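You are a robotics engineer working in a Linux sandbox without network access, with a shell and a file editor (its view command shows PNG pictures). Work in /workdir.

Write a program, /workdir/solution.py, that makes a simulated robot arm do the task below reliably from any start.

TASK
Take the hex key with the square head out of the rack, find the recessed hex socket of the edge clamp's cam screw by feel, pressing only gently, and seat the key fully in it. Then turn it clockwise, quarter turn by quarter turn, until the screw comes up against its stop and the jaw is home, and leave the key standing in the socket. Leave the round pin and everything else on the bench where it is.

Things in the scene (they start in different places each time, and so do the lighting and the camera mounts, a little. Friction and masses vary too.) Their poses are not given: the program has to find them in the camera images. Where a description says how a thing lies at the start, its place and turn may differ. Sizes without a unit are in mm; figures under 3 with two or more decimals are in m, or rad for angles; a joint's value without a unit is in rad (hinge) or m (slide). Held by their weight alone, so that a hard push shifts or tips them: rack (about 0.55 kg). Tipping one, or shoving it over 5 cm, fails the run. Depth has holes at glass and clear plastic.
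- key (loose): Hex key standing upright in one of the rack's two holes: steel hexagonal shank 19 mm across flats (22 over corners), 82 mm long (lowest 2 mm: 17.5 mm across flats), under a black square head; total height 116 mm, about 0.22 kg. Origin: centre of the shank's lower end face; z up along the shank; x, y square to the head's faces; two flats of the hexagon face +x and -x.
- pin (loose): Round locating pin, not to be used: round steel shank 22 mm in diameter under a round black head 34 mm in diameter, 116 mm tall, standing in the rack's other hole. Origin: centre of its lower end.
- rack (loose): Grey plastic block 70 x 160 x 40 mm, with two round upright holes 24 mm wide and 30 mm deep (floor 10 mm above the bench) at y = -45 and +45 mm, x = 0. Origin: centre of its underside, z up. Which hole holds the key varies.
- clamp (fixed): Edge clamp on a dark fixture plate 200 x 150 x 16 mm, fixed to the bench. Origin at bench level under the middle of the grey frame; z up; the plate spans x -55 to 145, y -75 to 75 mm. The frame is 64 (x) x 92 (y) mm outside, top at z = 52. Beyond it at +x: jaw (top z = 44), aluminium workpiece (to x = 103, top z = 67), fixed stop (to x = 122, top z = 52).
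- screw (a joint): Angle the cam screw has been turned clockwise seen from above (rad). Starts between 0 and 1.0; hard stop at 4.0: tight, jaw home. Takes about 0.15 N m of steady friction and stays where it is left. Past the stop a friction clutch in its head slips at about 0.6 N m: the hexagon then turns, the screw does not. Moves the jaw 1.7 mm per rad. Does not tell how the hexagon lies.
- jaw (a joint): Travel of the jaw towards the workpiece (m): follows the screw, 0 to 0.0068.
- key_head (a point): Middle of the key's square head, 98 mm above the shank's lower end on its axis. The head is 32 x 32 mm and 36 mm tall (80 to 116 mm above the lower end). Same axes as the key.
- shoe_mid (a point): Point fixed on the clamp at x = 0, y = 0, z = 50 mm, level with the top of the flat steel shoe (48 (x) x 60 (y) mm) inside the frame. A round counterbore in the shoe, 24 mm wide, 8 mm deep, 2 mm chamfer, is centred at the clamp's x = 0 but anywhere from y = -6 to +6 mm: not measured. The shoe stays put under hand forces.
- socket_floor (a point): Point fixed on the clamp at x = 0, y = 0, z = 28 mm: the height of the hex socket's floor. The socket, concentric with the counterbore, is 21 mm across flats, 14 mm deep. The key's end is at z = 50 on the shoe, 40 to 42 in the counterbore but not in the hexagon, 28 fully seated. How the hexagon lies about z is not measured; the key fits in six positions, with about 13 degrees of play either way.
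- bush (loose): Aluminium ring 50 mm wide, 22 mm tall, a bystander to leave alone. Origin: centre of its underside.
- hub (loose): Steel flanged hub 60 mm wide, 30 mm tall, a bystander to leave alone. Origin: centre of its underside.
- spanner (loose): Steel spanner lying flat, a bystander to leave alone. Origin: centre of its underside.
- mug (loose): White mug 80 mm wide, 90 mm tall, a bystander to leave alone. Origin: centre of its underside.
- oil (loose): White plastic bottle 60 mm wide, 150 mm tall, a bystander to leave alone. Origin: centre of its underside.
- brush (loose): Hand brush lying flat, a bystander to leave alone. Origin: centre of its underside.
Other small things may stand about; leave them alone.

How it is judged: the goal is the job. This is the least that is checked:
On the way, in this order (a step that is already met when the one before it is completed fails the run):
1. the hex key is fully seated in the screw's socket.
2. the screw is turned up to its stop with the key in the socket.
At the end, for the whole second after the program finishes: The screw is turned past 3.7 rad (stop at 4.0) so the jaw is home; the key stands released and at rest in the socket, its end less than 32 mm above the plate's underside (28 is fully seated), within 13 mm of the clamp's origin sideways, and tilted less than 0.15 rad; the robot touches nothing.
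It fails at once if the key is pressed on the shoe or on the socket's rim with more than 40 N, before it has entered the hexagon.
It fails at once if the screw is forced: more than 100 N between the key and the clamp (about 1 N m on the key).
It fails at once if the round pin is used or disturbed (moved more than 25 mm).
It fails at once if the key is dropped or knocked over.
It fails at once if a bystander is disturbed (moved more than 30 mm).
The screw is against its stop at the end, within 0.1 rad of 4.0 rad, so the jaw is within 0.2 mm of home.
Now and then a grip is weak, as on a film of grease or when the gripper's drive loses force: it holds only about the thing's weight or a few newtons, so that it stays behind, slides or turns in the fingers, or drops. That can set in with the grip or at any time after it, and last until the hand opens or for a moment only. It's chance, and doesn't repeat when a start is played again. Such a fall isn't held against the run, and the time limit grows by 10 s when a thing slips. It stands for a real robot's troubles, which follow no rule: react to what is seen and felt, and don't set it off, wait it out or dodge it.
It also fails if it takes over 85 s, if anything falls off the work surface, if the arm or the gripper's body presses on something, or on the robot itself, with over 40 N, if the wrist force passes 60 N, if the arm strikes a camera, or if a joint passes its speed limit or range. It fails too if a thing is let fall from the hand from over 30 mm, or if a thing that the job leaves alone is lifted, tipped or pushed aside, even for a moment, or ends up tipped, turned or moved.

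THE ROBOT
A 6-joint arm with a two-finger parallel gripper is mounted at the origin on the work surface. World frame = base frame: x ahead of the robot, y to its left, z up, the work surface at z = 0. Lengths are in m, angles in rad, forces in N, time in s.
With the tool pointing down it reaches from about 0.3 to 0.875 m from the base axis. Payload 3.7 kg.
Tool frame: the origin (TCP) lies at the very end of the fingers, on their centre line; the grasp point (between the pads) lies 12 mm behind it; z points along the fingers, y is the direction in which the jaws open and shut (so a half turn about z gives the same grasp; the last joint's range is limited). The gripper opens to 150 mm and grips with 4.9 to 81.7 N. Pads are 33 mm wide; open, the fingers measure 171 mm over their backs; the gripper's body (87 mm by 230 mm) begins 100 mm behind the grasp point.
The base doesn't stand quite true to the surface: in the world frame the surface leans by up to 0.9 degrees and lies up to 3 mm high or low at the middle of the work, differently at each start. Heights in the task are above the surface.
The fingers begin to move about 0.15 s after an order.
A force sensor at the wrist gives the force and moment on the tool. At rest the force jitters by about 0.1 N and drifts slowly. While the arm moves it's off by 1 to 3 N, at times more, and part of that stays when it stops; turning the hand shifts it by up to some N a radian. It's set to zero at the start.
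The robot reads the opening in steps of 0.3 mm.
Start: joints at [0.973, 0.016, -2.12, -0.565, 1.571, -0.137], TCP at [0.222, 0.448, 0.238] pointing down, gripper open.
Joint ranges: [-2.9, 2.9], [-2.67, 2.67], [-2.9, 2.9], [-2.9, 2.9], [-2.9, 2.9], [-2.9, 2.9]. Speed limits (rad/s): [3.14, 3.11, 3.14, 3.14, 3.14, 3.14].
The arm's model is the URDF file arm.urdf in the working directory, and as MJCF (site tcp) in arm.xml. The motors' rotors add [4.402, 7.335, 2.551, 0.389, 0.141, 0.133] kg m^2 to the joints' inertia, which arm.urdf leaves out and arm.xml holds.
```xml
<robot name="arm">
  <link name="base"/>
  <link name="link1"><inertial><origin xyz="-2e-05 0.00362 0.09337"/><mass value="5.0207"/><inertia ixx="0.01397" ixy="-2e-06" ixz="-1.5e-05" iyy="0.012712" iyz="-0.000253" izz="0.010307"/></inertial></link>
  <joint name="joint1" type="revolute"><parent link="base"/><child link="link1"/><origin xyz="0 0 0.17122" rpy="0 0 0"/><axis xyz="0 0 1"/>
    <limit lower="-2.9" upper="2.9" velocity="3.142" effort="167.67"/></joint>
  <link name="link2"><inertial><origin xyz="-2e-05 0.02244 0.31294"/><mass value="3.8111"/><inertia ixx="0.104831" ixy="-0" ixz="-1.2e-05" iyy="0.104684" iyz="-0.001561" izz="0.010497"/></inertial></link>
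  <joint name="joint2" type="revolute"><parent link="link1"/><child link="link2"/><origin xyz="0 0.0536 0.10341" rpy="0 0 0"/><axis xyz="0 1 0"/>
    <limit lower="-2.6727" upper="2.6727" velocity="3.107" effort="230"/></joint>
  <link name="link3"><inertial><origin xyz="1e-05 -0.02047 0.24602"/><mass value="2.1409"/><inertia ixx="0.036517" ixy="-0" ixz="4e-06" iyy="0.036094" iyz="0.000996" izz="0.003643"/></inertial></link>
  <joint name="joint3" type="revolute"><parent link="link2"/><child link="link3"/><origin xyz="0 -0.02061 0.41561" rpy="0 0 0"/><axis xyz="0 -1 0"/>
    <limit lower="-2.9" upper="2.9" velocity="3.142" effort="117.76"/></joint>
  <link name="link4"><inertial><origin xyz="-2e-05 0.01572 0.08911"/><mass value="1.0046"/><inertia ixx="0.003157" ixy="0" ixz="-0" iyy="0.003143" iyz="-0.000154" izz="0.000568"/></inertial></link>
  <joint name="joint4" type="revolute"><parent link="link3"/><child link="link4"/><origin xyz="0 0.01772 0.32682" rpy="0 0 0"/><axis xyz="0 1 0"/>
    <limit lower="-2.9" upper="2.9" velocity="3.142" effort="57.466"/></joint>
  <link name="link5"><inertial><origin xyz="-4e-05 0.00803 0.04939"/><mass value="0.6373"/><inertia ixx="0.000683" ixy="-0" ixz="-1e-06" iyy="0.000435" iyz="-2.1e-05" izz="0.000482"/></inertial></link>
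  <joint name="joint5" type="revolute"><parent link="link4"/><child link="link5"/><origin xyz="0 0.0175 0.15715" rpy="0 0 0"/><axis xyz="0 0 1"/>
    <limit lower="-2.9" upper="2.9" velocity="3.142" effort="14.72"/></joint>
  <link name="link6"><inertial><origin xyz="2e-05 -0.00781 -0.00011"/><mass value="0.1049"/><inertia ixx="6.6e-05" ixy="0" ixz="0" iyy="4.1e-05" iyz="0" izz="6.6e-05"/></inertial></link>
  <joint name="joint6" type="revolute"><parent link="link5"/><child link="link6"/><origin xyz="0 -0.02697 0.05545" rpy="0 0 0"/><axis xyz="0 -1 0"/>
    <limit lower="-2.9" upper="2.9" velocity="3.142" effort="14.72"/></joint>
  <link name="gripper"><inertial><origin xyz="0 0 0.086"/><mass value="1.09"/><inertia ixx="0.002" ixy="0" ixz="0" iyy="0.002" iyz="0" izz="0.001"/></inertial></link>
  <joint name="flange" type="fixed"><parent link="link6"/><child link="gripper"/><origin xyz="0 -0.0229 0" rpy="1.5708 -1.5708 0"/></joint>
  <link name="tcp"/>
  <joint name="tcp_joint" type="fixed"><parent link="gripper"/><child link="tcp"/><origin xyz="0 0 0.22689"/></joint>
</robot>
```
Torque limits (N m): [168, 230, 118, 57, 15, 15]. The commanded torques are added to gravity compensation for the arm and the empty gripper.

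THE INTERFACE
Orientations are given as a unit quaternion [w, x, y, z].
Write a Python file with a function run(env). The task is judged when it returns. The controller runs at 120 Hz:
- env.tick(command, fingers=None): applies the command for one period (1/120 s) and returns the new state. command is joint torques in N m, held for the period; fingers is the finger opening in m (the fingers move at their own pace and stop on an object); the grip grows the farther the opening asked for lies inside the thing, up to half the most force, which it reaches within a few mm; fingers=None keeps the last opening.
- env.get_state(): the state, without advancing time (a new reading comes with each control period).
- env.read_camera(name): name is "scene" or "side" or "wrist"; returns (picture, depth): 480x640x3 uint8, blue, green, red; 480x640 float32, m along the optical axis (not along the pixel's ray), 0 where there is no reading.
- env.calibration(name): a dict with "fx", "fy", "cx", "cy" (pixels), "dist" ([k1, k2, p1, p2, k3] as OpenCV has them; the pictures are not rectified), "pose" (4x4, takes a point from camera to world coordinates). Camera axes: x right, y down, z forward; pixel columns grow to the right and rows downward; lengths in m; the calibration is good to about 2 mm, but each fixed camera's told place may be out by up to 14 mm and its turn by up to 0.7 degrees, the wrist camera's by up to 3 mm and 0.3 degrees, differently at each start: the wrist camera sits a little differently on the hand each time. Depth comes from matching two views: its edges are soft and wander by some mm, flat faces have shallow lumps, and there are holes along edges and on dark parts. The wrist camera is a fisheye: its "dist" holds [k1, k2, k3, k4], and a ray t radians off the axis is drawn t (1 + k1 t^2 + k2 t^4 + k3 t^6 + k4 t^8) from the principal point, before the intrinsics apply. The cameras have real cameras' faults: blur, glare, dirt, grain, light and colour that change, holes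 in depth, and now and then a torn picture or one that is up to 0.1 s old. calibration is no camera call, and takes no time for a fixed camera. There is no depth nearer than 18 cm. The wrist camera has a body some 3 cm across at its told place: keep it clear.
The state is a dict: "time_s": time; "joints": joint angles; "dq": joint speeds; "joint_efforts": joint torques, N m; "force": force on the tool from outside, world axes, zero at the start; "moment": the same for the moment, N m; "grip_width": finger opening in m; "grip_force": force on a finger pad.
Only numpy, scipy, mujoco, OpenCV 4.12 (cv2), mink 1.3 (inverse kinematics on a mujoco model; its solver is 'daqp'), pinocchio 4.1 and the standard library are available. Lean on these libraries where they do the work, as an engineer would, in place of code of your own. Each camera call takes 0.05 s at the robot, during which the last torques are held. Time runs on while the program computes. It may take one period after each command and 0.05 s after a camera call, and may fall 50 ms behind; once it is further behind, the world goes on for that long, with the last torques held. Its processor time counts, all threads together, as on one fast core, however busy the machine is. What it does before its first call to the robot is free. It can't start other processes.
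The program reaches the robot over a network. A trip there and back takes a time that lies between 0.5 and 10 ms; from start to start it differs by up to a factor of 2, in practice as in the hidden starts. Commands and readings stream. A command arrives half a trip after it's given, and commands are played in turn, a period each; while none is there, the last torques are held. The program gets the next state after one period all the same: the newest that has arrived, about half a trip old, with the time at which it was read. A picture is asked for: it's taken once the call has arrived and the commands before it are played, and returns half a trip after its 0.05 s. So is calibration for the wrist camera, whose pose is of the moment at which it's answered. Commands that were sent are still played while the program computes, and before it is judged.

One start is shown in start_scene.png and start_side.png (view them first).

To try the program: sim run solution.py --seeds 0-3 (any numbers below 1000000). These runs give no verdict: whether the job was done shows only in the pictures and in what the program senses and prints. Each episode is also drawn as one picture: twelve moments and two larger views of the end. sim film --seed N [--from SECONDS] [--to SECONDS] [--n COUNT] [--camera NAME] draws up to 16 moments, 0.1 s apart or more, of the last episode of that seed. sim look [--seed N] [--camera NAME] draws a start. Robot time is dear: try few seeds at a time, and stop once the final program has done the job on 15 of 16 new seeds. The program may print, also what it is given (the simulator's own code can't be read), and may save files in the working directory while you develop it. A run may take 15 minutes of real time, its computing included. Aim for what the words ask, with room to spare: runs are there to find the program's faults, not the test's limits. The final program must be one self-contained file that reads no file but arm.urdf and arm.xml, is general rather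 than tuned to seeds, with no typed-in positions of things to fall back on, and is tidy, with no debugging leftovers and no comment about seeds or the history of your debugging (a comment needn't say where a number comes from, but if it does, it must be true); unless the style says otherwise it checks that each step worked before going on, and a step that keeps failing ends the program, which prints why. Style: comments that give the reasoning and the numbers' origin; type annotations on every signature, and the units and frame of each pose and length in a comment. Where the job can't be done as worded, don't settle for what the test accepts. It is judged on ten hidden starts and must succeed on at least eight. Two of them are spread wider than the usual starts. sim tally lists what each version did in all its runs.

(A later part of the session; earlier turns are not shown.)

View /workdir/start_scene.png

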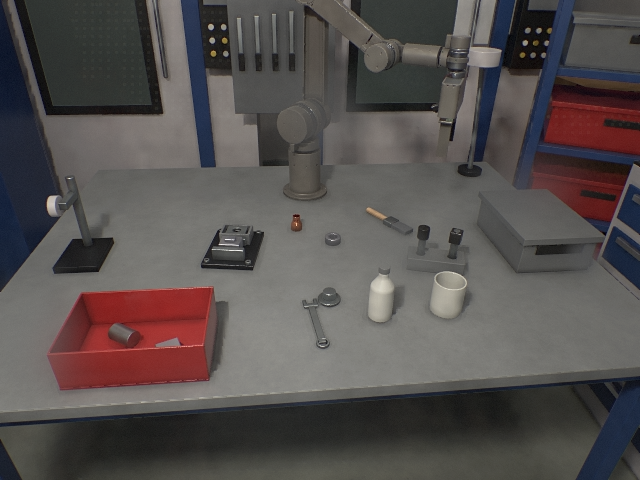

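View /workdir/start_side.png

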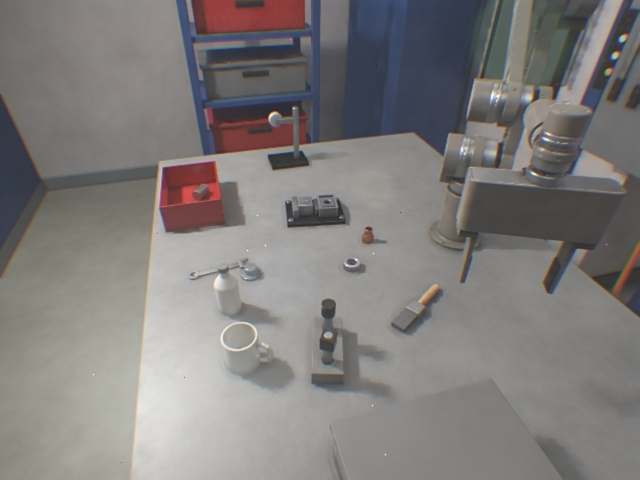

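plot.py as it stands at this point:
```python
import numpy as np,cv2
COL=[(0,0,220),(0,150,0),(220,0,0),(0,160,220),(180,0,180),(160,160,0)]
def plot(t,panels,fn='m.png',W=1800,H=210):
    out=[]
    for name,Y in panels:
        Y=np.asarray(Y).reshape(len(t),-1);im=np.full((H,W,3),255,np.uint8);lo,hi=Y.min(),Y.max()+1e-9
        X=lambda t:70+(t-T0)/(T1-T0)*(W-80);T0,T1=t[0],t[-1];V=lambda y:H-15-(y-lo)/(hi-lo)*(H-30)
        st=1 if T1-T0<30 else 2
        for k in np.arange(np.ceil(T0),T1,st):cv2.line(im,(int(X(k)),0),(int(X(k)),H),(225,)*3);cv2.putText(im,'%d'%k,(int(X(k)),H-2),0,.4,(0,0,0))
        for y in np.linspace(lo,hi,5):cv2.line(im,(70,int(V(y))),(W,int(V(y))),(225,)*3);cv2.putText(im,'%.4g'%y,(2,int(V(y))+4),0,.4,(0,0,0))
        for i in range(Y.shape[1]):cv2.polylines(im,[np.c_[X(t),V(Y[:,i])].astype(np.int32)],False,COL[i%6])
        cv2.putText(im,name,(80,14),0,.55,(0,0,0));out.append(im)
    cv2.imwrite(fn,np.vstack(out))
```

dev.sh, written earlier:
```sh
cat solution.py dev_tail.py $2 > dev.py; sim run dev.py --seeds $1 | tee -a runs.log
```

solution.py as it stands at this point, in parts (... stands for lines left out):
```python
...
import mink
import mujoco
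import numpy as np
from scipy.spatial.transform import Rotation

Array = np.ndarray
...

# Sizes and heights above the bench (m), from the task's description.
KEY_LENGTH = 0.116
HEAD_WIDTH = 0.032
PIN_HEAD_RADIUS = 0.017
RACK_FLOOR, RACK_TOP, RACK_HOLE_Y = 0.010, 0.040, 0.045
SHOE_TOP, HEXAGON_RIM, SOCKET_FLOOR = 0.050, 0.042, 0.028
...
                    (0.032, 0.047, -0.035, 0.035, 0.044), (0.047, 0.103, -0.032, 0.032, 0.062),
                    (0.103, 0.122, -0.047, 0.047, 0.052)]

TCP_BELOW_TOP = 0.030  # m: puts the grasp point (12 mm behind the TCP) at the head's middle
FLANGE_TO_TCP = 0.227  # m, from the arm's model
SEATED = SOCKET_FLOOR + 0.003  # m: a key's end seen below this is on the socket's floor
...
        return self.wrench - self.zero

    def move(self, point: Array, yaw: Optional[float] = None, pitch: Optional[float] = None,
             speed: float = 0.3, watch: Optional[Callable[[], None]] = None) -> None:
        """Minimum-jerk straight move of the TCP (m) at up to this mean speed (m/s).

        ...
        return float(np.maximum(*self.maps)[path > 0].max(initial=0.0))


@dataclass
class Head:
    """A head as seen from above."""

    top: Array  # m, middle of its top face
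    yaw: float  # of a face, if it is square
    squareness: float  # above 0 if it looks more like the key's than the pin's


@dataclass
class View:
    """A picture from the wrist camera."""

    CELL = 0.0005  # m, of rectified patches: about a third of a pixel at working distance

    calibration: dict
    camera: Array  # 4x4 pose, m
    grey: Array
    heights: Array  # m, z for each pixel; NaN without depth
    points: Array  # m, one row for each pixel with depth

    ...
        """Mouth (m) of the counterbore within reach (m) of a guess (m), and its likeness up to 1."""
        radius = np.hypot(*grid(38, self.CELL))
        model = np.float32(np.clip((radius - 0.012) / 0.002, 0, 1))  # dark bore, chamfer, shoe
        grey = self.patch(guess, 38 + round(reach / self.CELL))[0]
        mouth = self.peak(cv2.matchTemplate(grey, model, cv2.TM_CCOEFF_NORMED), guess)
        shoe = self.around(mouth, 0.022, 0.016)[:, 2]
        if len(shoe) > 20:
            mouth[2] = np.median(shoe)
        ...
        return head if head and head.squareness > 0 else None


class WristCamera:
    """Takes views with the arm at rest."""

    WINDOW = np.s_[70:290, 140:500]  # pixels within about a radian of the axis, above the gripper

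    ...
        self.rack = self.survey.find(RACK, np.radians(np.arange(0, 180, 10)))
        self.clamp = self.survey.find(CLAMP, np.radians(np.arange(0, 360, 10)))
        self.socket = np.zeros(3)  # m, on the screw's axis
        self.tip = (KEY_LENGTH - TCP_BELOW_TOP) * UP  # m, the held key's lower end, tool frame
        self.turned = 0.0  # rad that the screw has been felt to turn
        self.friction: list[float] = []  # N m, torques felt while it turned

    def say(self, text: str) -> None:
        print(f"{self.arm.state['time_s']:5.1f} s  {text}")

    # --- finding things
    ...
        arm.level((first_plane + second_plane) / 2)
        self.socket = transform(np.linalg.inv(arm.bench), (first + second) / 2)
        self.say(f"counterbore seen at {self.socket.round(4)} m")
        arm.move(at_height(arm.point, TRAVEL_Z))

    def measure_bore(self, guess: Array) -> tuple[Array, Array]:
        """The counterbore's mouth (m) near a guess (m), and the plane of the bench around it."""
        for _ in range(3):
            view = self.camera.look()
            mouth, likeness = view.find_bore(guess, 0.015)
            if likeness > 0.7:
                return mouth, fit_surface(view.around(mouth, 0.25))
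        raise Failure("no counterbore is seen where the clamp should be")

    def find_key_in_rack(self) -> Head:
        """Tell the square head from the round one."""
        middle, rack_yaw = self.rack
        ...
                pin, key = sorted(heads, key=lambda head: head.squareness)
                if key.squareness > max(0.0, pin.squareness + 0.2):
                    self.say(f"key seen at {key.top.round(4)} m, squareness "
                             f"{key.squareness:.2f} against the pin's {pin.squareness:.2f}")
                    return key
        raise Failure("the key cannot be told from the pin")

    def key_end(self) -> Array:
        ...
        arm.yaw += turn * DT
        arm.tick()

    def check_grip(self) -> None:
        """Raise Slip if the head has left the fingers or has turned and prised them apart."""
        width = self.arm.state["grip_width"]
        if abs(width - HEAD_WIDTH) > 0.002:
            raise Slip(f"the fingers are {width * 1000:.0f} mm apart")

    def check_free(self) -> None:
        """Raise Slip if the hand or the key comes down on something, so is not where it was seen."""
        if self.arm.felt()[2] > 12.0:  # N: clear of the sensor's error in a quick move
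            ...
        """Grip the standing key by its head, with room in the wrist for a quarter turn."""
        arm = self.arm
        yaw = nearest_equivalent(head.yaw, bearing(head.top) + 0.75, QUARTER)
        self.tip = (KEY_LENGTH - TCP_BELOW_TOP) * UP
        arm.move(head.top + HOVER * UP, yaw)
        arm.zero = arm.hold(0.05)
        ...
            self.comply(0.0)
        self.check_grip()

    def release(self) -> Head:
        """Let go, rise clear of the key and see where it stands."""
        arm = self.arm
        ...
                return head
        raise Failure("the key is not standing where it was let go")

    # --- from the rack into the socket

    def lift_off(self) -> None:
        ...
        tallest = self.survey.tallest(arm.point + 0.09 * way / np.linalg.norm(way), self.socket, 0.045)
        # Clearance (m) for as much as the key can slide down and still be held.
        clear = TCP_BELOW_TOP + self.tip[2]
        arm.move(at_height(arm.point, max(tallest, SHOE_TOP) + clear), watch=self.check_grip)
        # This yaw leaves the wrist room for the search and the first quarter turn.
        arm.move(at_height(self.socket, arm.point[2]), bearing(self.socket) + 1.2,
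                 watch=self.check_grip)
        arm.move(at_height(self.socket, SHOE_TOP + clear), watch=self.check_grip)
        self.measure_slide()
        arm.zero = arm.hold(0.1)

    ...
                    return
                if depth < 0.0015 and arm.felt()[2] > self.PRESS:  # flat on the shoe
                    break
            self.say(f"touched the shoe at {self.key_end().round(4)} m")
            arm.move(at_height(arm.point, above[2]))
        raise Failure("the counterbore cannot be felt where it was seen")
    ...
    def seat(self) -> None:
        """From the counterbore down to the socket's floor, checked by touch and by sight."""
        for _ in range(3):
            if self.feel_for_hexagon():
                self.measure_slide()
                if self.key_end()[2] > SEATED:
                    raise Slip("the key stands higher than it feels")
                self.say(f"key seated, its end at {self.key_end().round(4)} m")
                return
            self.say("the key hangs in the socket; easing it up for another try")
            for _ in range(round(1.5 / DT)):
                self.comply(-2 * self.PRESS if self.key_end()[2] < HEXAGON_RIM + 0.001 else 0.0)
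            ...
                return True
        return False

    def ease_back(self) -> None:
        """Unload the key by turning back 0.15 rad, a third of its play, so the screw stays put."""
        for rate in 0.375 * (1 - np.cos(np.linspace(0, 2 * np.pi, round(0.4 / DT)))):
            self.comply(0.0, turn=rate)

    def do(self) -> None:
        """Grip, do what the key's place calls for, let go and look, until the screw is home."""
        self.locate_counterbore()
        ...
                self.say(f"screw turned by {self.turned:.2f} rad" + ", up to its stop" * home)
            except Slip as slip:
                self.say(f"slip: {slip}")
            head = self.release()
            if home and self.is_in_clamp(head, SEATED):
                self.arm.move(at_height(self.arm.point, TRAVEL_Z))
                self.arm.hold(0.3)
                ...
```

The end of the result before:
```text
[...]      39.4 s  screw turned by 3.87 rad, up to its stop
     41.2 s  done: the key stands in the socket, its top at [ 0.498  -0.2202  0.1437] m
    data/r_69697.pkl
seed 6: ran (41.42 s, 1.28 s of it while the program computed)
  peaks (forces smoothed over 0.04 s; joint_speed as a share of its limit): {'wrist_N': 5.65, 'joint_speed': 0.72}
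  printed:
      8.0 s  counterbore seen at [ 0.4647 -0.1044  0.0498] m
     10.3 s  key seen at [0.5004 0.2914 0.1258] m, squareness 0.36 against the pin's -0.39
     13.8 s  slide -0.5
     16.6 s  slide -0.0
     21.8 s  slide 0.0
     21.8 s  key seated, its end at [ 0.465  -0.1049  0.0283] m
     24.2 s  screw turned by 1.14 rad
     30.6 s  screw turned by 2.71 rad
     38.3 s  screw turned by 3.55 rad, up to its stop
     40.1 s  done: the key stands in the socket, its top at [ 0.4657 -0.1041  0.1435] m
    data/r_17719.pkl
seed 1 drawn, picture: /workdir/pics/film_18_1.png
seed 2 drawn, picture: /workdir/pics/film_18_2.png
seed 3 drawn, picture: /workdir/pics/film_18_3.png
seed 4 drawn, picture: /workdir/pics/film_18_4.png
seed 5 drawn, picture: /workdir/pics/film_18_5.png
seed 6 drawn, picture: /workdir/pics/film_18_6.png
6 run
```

```bash
cd /workdir; cat > t5.py <<'E'
from plot import *
import pickle,sys
from solution import *
a=[];b=[];P=[]
for f in sys.argv[1:]:
    L,V=pickle.load(open('data/r_%s.pkl'%f,'rb'));mid=np.r_[L[-1,5:7],.046]+[.02,0,0]
    for o,i in((a,2),(b,-1)):
        v=V[i][2];v=View(v[0],v[1],np.float32(v[2]),v[3],v[4]);o.append(v.patch(mid,150)[0][:300,:300])
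    T=np.arange(16,43,.01);P.append((f+' Mz, Fz/30, z',np.c_[np.interp(T,L[:,0],L[:,13]),np.interp(T,L[:,0],L[:,10])/30,np.clip(np.interp(T,L[:,0],L[:,7])-.114,0,.03)*10]))
plot(T,P,'a.png',H=170)
im=cv2.cvtColor(np.vstack([np.hstack(a),np.hstack(b)]).astype(np.uint8),8)
cv2.imwrite('m.png',np.vstack([cv2.imread('a.png'),cv2.resize(im,(1800,600))]))
E
python3 t5.py 85550 44514 78098 21412 69697 17719
```

View /workdir/m.png

View /workdir/pics/film_18_4.png

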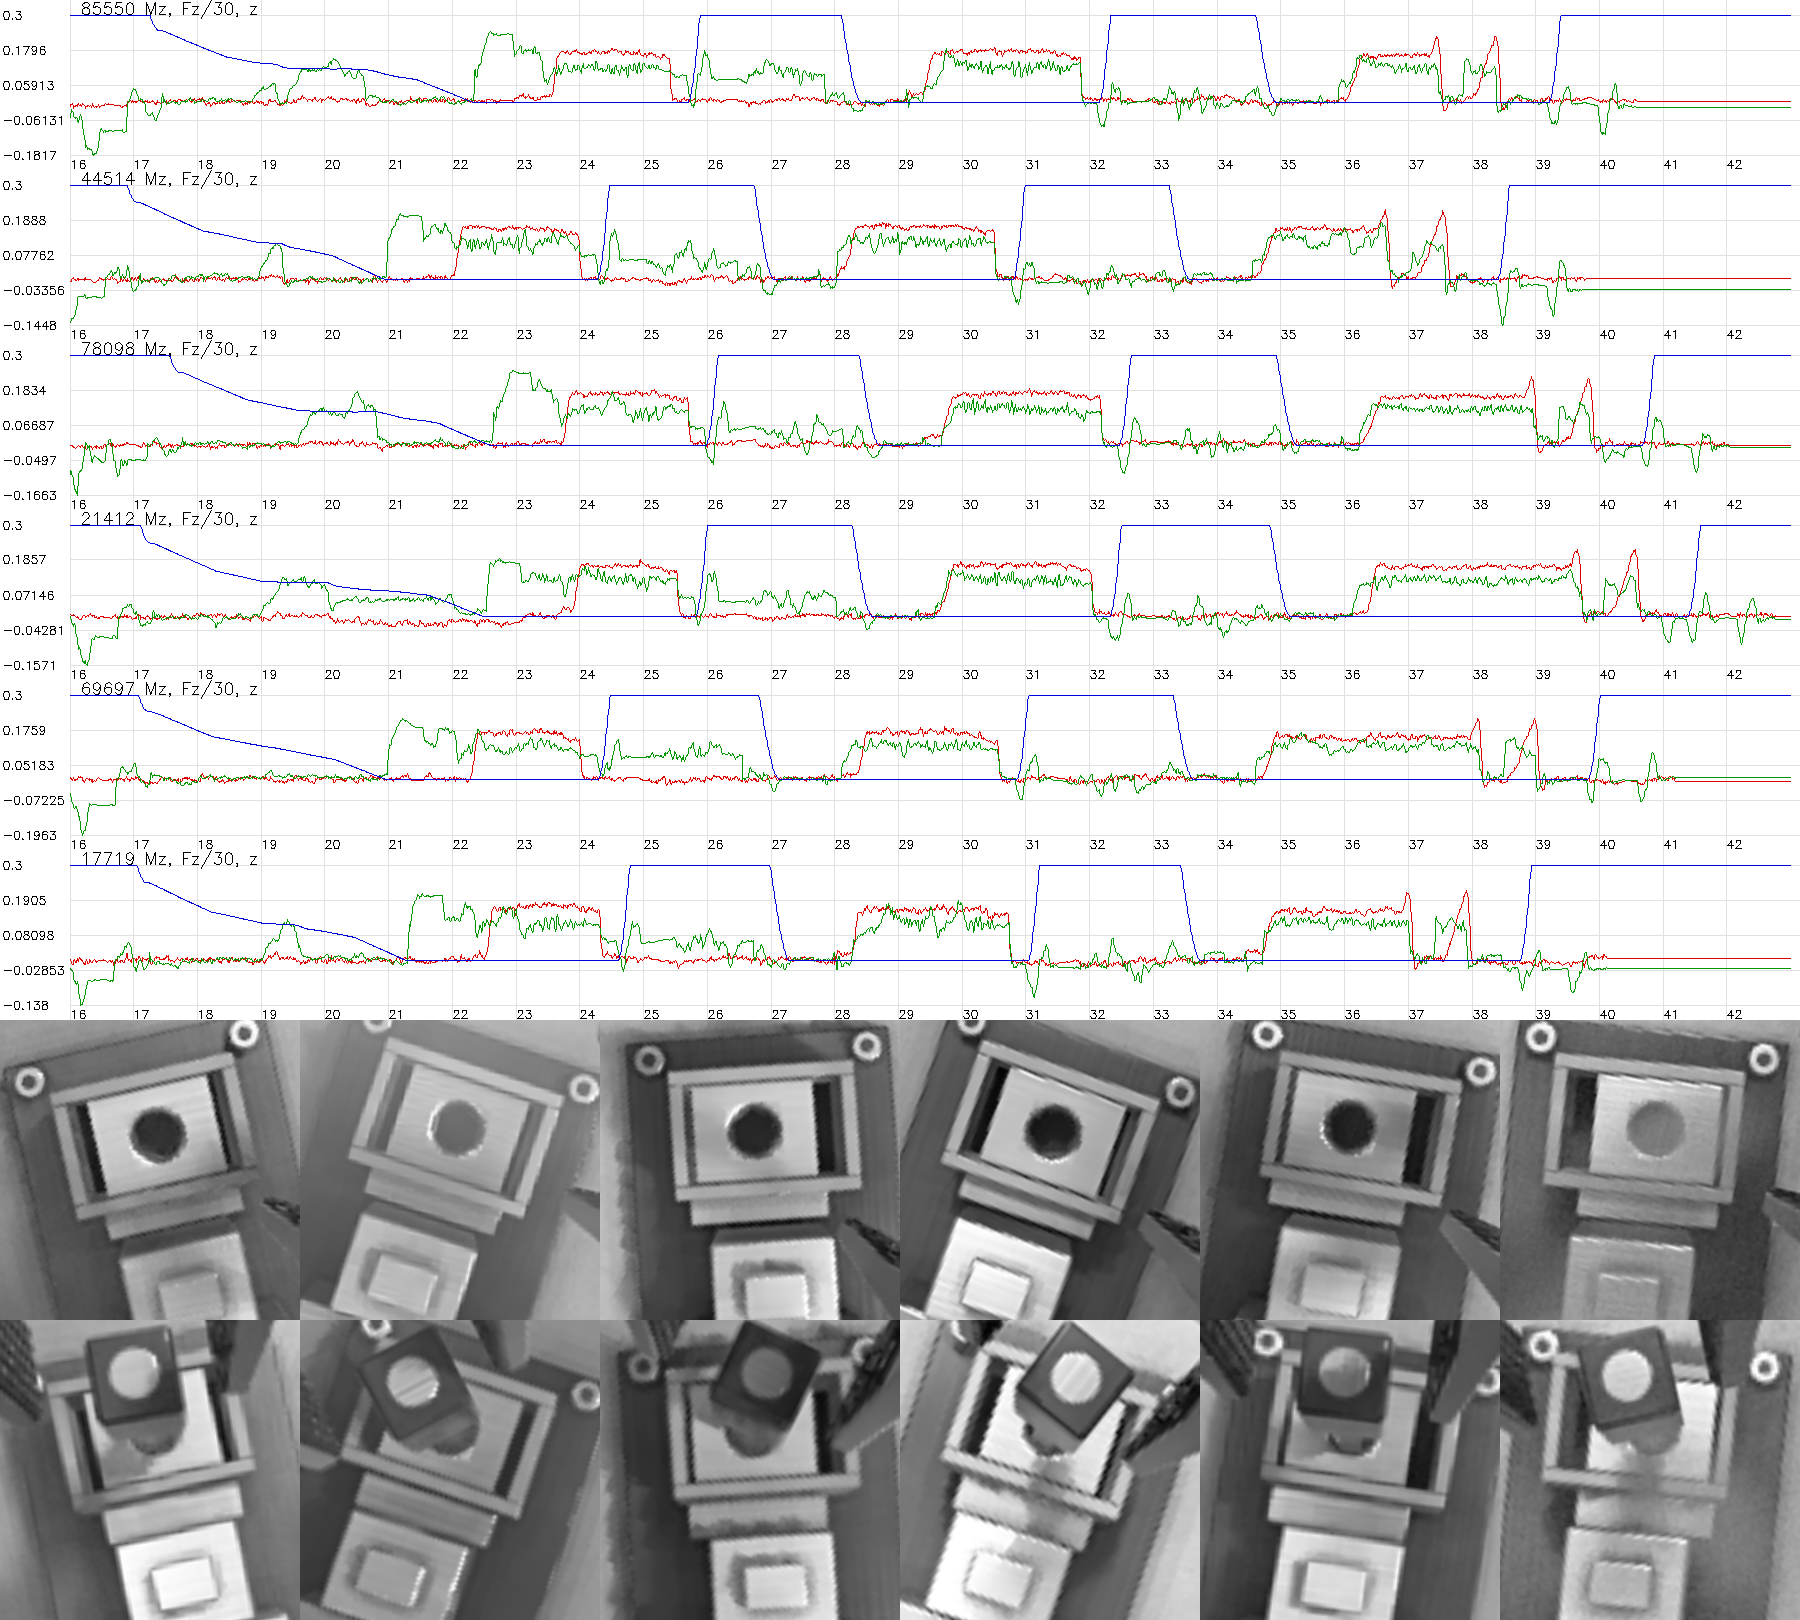

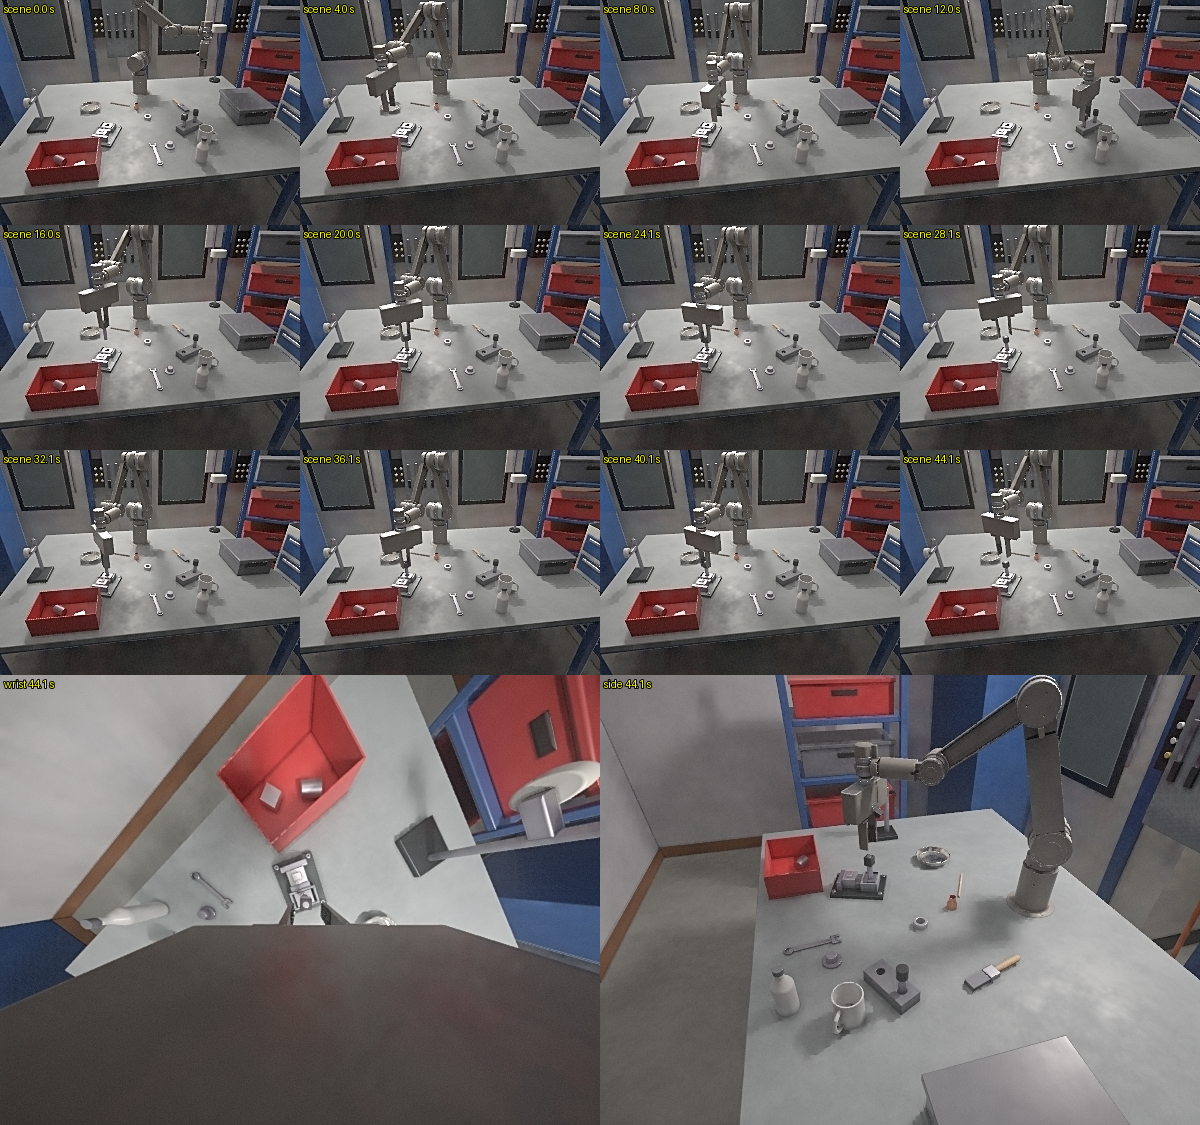

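```bash
cd /workdir; cat > ed2.py <<'E'
s=open('solution.py').read()
def rep(a,b):
    global s
    assert s.count(a)==1,(s.count(a),a)
    s=s.replace(a,b)
def between(a,b,new):
    global s
    i=s.index(a);j=s.index(b,i);s=s[:i]+new+s[j:]
rep("from scipy.spatial.transform","from scipy.spatial import KDTree\nfrom scipy.spatial.transform")
rep("HEAD_WIDTH = 0.032\n","HEAD_WIDTH, HEAD_HEIGHT = 0.032, 0.036\n")
rep("TCP_BELOW_TOP = 0.030  # m: puts the grasp point (12 mm behind the TCP) at the head's middle",
"GRASP_TO_TCP = 0.012  # m, along the tool's z\nTCP_BELOW_TOP = HEAD_HEIGHT / 2 + GRASP_TO_TCP  # m: puts the grasp point at the head's middle\nLYING_SLOPE = 0.07  # rad, of a key lying on the bench: its head props it up 5 to 6.5 mm in 80")
rep('''        grey = self.patch(guess, 38 + round(reach / self.CELL))[0]
        mouth = self.peak(cv2.matchTemplate(grey, model, cv2.TM_CCOEFF_NORMED), guess)
''','''        grey, heights = self.patch(guess, 38 + round(reach / self.CELL))
        # Depth helps to pick the bore out under glare or dirt; brightness alone then places it.
        level = np.float32(np.abs(heights - guess[2]) < 0.005)
        mouth = self.peak(sum(cv2.matchTemplate(image, model, cv2.TM_CCOEFF_NORMED)
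                              for image in (grey, level)), guess)
''')
rep('''@dataclass
class View:''','''@dataclass
class FallenKey:
    """A key that lies on its side."""

    head: Array  # m, middle of its head
    yaw: float  # of the direction from the head to the shank's end
    slope: float  # by which that direction points down


@dataclass
class View:''')
rep('''

class WristCamera:''','''
    def find_fallen_key(self, near: Array, known: KDTree) -> Optional[FallenKey]:
        """A key-shaped thing around a point (m) that is not among the known points (m)."""
        points = self.around(near, 0.28)
        points = points[(points[:, 2] > 0.008) & (points[:, 2] < KEY_LENGTH)]
        points = points[known.query(points, distance_upper_bound=0.006)[0] > 0.006]
        cells = tuple(((points[:, :2] - near[:2] + 0.3) / 0.004).astype(int).T)
        mask = np.zeros((150, 150), np.uint8)
        mask[cells] = 1
        labels = cv2.connectedComponents(cv2.dilate(mask, np.ones((2, 2))))[1][cells]
        for label in np.argsort(-np.bincount(labels, minlength=1)):
            blob = points[labels == label]
            if len(blob) < 60:
                break
            middle = at_height(blob.mean(axis=0), 0.0)
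            axis = bearing(np.linalg.eigh(np.cov(blob[:, :2].T))[1][:, 1])
            for yaw in (axis, axis + np.pi):
                along, across = ((blob - middle) @ heading(a) for a in (yaw, yaw + QUARTER))
                back = along - along.min()
                head, shank = back < HEAD_HEIGHT - 0.004, back > HEAD_HEIGHT + 0.012
                if not 0.085 < back.max() < 0.13 or min(head.sum(), shank.sum()) < 15:
                    continue
                if not max(0.026, 1.2 * np.ptp(across[shank])) < np.ptp(across[head]) < 0.048:
                    continue
                slope = -np.arctan(np.polyfit(back[shank], blob[shank, 2], 1)[0])
                centre = (middle + (along.min() + HEAD_HEIGHT / 2) * heading(yaw)
                          + np.percentile(across[head], [3, 97]).mean() * heading(yaw + QUARTER))
                z = np.percentile(blob[head, 2], 60) - HEAD_WIDTH / 2 / np.cos(slope)
                return FallenKey(at_height(centre, max(z, HEAD_WIDTH / 2)), yaw, float(slope))
        return None


class WristCamera:''')
rep('''        self.friction: list[float] = []  # N m, torques felt while it turned
''','''        self.friction: list[float] = []  # N m, torques felt while it turned
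        self.scenery = np.zeros((0, 3))  # m, points seen from the wrist before the key was moved
        self.last_held = np.zeros(3)  # m, the TCP when the head was last felt between the fingers
''')
rep('''        arm.move(at_height(arm.point, TRAVEL_Z))

    def measure_bore''','''        arm.move(at_height(arm.point, TRAVEL_Z))
        self.scenery = camera.look().points

    def measure_bore''')
rep('''                return mouth, fit_surface(view.around(mouth, 0.25))
''','''                return mouth, fit_surface(view.around(mouth, 0.25))
            # Dirt on the lens may be in the way: look through another part of it.
            self.arm.move(self.arm.point + 0.025 * heading(self.arm.yaw))
''')
rep('''{pin.squareness:.2f}")
''','''{pin.squareness:.2f}")
                    self.scenery = np.vstack([self.scenery, view.points])
''')
between("    def check_grip","    def check_free",'''    def note_grip(self) -> bool:
        """Whether the fingers are a head's width apart; if so, remember where the hand is."""
        held = abs(self.arm.state["grip_width"] - HEAD_WIDTH) < 0.002
        if held:
            self.last_held = self.arm.point
        return held

    def check_grip(self) -> None:
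        """Raise Slip if the head has left the fingers or has turned and prised them apart."""
        if not self.note_grip():
            raise Slip(f"the fingers are {self.arm.state['grip_width'] * 1000:.0f} mm apart")

''')
rep("Optional[Callable[[], None]]","Optional[Callable[[], object]]")
between("    def release","    # --- from the rack",'''    def open_hand(self) -> None:
        """Open the fingers where they are."""
        self.arm.opening = OPEN
        for _ in range(4):
            self.arm.hold(0.4)
            if self.arm.state["grip_width"] > OPEN - 0.004:
                return
        raise Failure("the fingers do not open")

    def release(self) -> Optional[Head]:
        """Let go, rise clear of the key and see where it stands, if it does."""
        arm = self.arm
        top = self.key_end() + KEY_LENGTH * UP
        self.open_hand()
        # After a slip the key may stand higher than thought, too near for depth: look from higher.
        for z in (top[2] + HOVER, max(top[2] + HOVER, TRAVEL_Z)):
            arm.move(at_height(arm.point, z))
            head = self.camera.look().find_standing_key(top)
            if head and head.top[2] < z - 0.005:
                return head
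        return None

''')
rep('''        arm.move(at_height(arm.point, max(tallest, SHOE_TOP) + clear), watch=self.check_grip)
        # This yaw leaves the wrist room for the search and the first quarter turn.
        arm.move(at_height(self.socket, arm.point[2]), bearing(self.socket) + 1.2,
                 watch=self.check_grip)
        arm.move(at_height(self.socket, SHOE_TOP + clear), watch=self.check_grip)
''','''        self.move_key(at_height(arm.point, max(tallest, SHOE_TOP) + clear))
        # This yaw leaves the wrist room for the search and the first quarter turn.
        self.move_key(at_height(self.socket, arm.point[2]), bearing(self.socket) + 1.2)
        self.move_key(at_height(self.socket, SHOE_TOP + clear))
''')
rep('''    def open_hand''','''    def move_key(self, point: Array, yaw: Optional[float] = None,
                 pitch: Optional[float] = None) -> None:
        """Move the TCP (m) with the key in hand. A loss is raised once the arm is at rest."""
        self.arm.move(point, yaw, pitch, watch=self.note_grip)
        self.check_grip()

    def open_hand''')
rep('''            self.say(f"touched the shoe''','''            self.measure_slide()  # the key may have slid in ahead of the hand
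            if SHOE_TOP - self.key_end()[2] > 0.006:
                return
            self.say(f"touched the shoe''')
between("            if self.feel_for_hexagon():",'            self.say("the key hangs','''            on_floor = self.feel_for_hexagon()
            self.measure_slide()
            if abs(self.tip[2] - (KEY_LENGTH - TCP_BELOW_TOP)) > 0.004:
                raise Slip("the key has slid in the fingers")
            if on_floor and self.key_end()[2] < SEATED:
                self.say(f"key seated, its end at {self.key_end().round(4)} m")
                return
''')
between("    def twist","    def ease_back",'''    def twist(self, to_yaw: float) -> Literal["free", "resisted", "rode over"]:
        """Turn clockwise down to a hand yaw, or until the screw no longer follows."""
        arm = self.arm
        floor = arm.point[2] - 0.002  # m: a slipping hand must not follow its press down the key
        rate, torque, before = 0.0, 0.0, self.turned
        while arm.yaw > to_yaw:
            near_stop = self.turned > 2.7  # rad: the stop is at least 3 from the start
            # rad/s: meet the stop slowly, and brake at 2 rad/s^2 towards the end of the turn.
            wanted = min(0.35 if near_stop else 0.8, 2 * np.sqrt(arm.yaw - to_yaw) + 0.02)
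            rate += np.clip(wanted - rate, -3 * DT, 2 * DT)
            self.comply(self.LIGHT_PRESS if arm.point[2] > floor else 0.0, turn=-rate)
            self.check_grip()
            torque += 0.4 * (arm.felt()[5] - torque)
            if len(self.friction) > 60 and torque > np.median(self.friction) + self.STOP_RISE:
                return "resisted"
            if torque > self.DRAG_TORQUE:
                self.friction.append(torque)
                self.turned += rate * DT
                loaded_at = arm.yaw
            elif near_stop and self.turned > before + 0.1 and arm.yaw < loaded_at - 0.25:
                return "rode over"  # the held key turns freely: its corners have passed the flats
        return "free"

    def quarter_turn(self) -> bool:
        """Turn the seated key by a quarter turn at most; whether the screw is at its stop."""
        end = self.arm.yaw - QUARTER
        while (outcome := self.twist(end)) == "resisted":
            # A passing jolt does not come again at the same angle; the stop does.
            met = self.arm.yaw
            self.ease_back()
            if self.twist(met - 0.08) == "resisted":
                self.ease_back()
                return True
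        if outcome == "rode over":
            self.say("the screw stood still and the key rode over the socket's flats")
        return outcome == "rode over"

''')
rep("rate, torque, before = 0.0, 0.0, self.turned","rate, torque, before, loaded_at = 0.0, 0.0, self.turned, arm.yaw")
rep('''    def do(self)''','''    # --- after a fall

    def recover(self) -> Head:
        """Find the key after it has left the hand, and stand it up if it lies."""
        known = KDTree(self.scenery[self.scenery[:, 2] > 0.004])
        for turn in (0.0, 1.5, -1.5):  # the gripper hides one side of each view
            near = self.last_held
            self.arm.move(at_height(self.arm.point, max(self.arm.point[2], TRAVEL_Z)))
            yaw = bearing(near) + turn
            self.arm.move(self.camera.stand(near, TRAVEL_Z, yaw), yaw, 0.0)
            view = self.camera.look()
            head = view.find_standing_key(near) or view.find_standing_key(self.socket)
            fallen = None if head else view.find_fallen_key(near, known)
            if fallen:
                try:
                    self.pick_up_fallen(fallen, known)
                    self.stand_up()
                except Slip as slip:
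                    self.say(f"slip: {slip}")
                head = self.release()
            if head:
                return head
        raise Failure("the key has fallen, and could not be found and stood up")

    def pick_up_fallen(self, key: FallenKey, known: KDTree) -> None:
        """Lift the lying key by its head from straight above, and lay it on a clear spot."""
        arm = self.arm
        if not 0.3 < np.linalg.norm(key.head[:2]) < 0.85:  # m, the arm's reach
            raise Failure("the key has fallen out of reach")
        yaw = nearest_equivalent(key.yaw, bearing(key.head), np.pi)
        arm.move(self.camera.stand(key.head, TRAVEL_Z, yaw), yaw)
        view = self.camera.look()
        key = view.find_fallen_key(key.head, known) or key
        self.say(f"the key lies with its head at {key.head.round(4)} m, slope {key.slope:.2f}")
        point = key.head - 0.008 * UP  # m: the fingertips stay 8 mm above what it lies on
        along, across, _ = np.abs((view.points - point) @ hand_rotation(key.yaw)).T
        under_fingers = (along < 0.02) & (across > OPEN / 2 - 0.002) & (across < OPEN / 2 + 0.014)
        heights = view.points[under_fingers, 2]
        if np.sum((heights > point[2]) & (heights < TRAVEL_Z - 0.02)) > 5:
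            raise Failure("the fallen key lies too close to something else to be gripped")
        half_body = 0.075 * heading(key.yaw + QUARTER)  # with the radius, the gripper's 230 mm
        if self.survey.tallest(point - half_body, point + half_body, 0.06) > point[2] + 0.105:
            raise Failure("the fallen key lies too close to something tall to be gripped")
        arm.move(at_height(point, TRAVEL_Z), nearest_equivalent(key.yaw, yaw, np.pi))
        arm.move(point + 0.04 * UP)
        arm.zero = arm.hold(0.1)
        arm.move(point, speed=0.05, watch=self.check_free)
        self.shut_hand()
        self.move_key(at_height(point, TRAVEL_Z))
        # way is 1 if the shank points along the tool's x, else -1.
        way = round(np.cos(key.yaw - arm.yaw))
        spot, shank_yaw = self.clear_spot()
        yaw = nearest_equivalent(shank_yaw + (way < 0) * np.pi, bearing(spot), 2 * np.pi)
        self.move_key(at_height(spot, TRAVEL_Z), yaw, way * (key.slope - LYING_SLOPE))
        self.move_key(at_height(spot, 0.018))
        self.set_down()
        self.stand_up(spot, way)

    def clear_spot(self) -> tuple[Array, float]:
        """Where (m) to lay the key's head, and its shank's yaw, with room to stand it up.

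        The shank lies across the arm, where the wrist alone can lean the hand to either side.
        """
        spots = [radius * heading(yaw) for radius in np.arange(0.4, 0.7, 0.04)
                 for yaw in np.arange(-1.0, 1.0, 0.06)]
        floor = KDTree(self.scenery[::2, :2])
        for spot in sorted(spots, key=lambda spot: np.linalg.norm(spot - self.socket)):
            for yaw in bearing(spot) + np.array([QUARTER, -QUARTER]):
                ahead, wide = heading(yaw), 0.075 * heading(yaw + QUARTER)
                # Tallest thing (m) that the gripper's body clears at each distance (m) along the
                # shank, as it leans back over the lying key, stands upright and leans ahead.
                if any(self.survey.tallest(spot + d * ahead - wide, spot + d * ahead + wide, 0.07) > z
                       for d, z in ((-0.12, 0.055), (0.0, 0.105), (0.12, 0.12))):
                    continue
                patches = floor.query_ball_point([spot[:2], (spot + 0.07 * ahead)[:2]], 0.05)
                if all(len(p) > 50 and self.scenery[::2, 2][p].max() < 0.005 for p in patches):
                    return spot, float(yaw)
            self.arm.tick()  # keep the servo running during the search
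        raise Failure("there is no clear spot on which to stand the key up")

    def shut_hand(self) -> None:
        """Close the fingers on the head where they are."""
        self.arm.opening = SHUT
        self.arm.hold(0.5)
        self.check_grip()

    def set_down(self) -> None:
        """Lower the held key at 15 mm/s until the bench carries it, and open the hand."""
        arm = self.arm
        arm.tare()
        for _ in range(round(1.6 / DT)):
            arm.point = arm.point - 0.015 * DT * UP
            arm.tick()
            if arm.felt()[2] > self.LIGHT_PRESS:
                self.open_hand()
                return
        self.check_grip()
        raise Failure("the bench is not felt under the key")

    def stand_up(self, spot: Array, way: int) -> None:
        """Stand up the key whose head lies at spot (m), its shank along way times the tool's x.

        The quarter turn is split between the hand leaning one way to grip and the other to let go.
        """
        arm = self.arm
        lean = way * (QUARTER - LYING_SLOPE) / 2

        def tcp(z: float, pitch: float) -> Array:
            """TCP (m) that puts the grasp point z (m) above the spot."""
            return at_height(spot, z) + GRASP_TO_TCP * hand_rotation(arm.yaw, pitch)[:, 2]

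        standing = KEY_LENGTH - HEAD_HEIGHT / 2
        arm.move(tcp(0.025, lean), pitch=lean)  # m: keeps the pads' corners 5 mm off the bench
        self.shut_hand()
        self.move_key(tcp(0.07, lean))  # m: from here the end stays clear as it swings down
        self.move_key(tcp(standing + 0.012, -lean), pitch=-lean)
        self.set_down()
        arm.move(tcp(standing, 0.0), pitch=0.0)

    # --- the whole

    def do(self)''')
rep('''                    self.pick_up_fallen(fallen, known)
                    self.stand_up()
''','''                    self.pick_up_fallen(fallen, known)
''')
rep('"""Lift the lying key by its head from straight above, and lay it on a clear spot."""','"""Lift the lying key by its head from straight above, and stand it on a clear spot."""')
rep('''        known = KDTree(self.scenery[self''','''        self.tip = (KEY_LENGTH - TCP_BELOW_TOP) * UP
        known = KDTree(self.scenery[self''')
rep("            head = self.release()\n            if home","            head = self.release() or self.recover()\n            if home")
s=s.replace("(KEY_LENGTH - TCP_BELOW_TOP)","TCP_TO_END")
rep("LYING_SLOPE = 0.07","TCP_TO_END = KEY_LENGTH - TCP_BELOW_TOP  # m, from the TCP down to the end of a key so held\nLYING_SLOPE = 0.07")
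open('solution.py','w').write(s)
E
python3 ed2.py
cat > inj_drop.py <<'E'
_mk=Job.move_key;_n=[0]
def _k(s,point,yaw=None,pitch=None):
    _n[0]+=1
    if _n[0]==2:
        t0=s.arm.state['time_s']+.45;env=s.arm.env
        class P:
            def __getattr__(_,n):return getattr(env,n)
            def tick(_,tau,f):return env.tick(tau,.036 if t0<s.arm.state['time_s']<t0+.25 else f)
        s.arm.env=P()
    _mk(s,point,yaw,pitch)
Job.move_key=_k
E
sh dev.sh 3-5 inj_drop.py
```

```text
seed 3: stopped at 0.00 s: the program stopped with an error, or used up its computing time (0.0 s)
  peaks (forces smoothed over 0.04 s; joint_speed as a share of its limit): {'wrist_N': 0.0, 'joint_speed': 0.0}
  printed:
    Traceback (most recent call last):
      File "/workdir/dev.py", line 476, in <module>
        class Job:
      File "/workdir/dev.py", line 747, in Job
        def twist(self, to_yaw: float) -> Literal["free", "resisted", "rode over"]:
                                          ^^^^^^^
    NameError: name 'Literal' is not defined
seed 4: stopped at 0.00 s: the program stopped with an error, or used up its computing time (0.0 s)
  peaks (forces smoothed over 0.04 s; joint_speed as a share of its limit): {'wrist_N': 0.0, 'joint_speed': 0.0}
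  printed:
    Traceback (most recent call last):
      File "/workdir/dev.py", line 476, in <module>
        class Job:
      File "/workdir/dev.py", line 747, in Job
        def twist(self, to_yaw: float) -> Literal["free", "resisted", "rode over"]:
                                          ^^^^^^^
    NameError: name 'Literal' is not defined
seed 5: stopped at 0.00 s: the program stopped with an error, or used up its computing time (0.0 s)
  peaks (forces smoothed over 0.04 s; joint_speed as a share of its limit): {'wrist_N': 0.0, 'joint_speed': 0.0}
  printed:
    Traceback (most recent call last):
      File "/workdir/dev.py", line 476, in <module>
        class Job:
      File "/workdir/dev.py", line 747, in Job
        def twist(self, to_yaw: float) -> Literal["free", "resisted", "rode over"]:
                                          ^^^^^^^
    NameError: name 'Literal' is not defined
3 run
```

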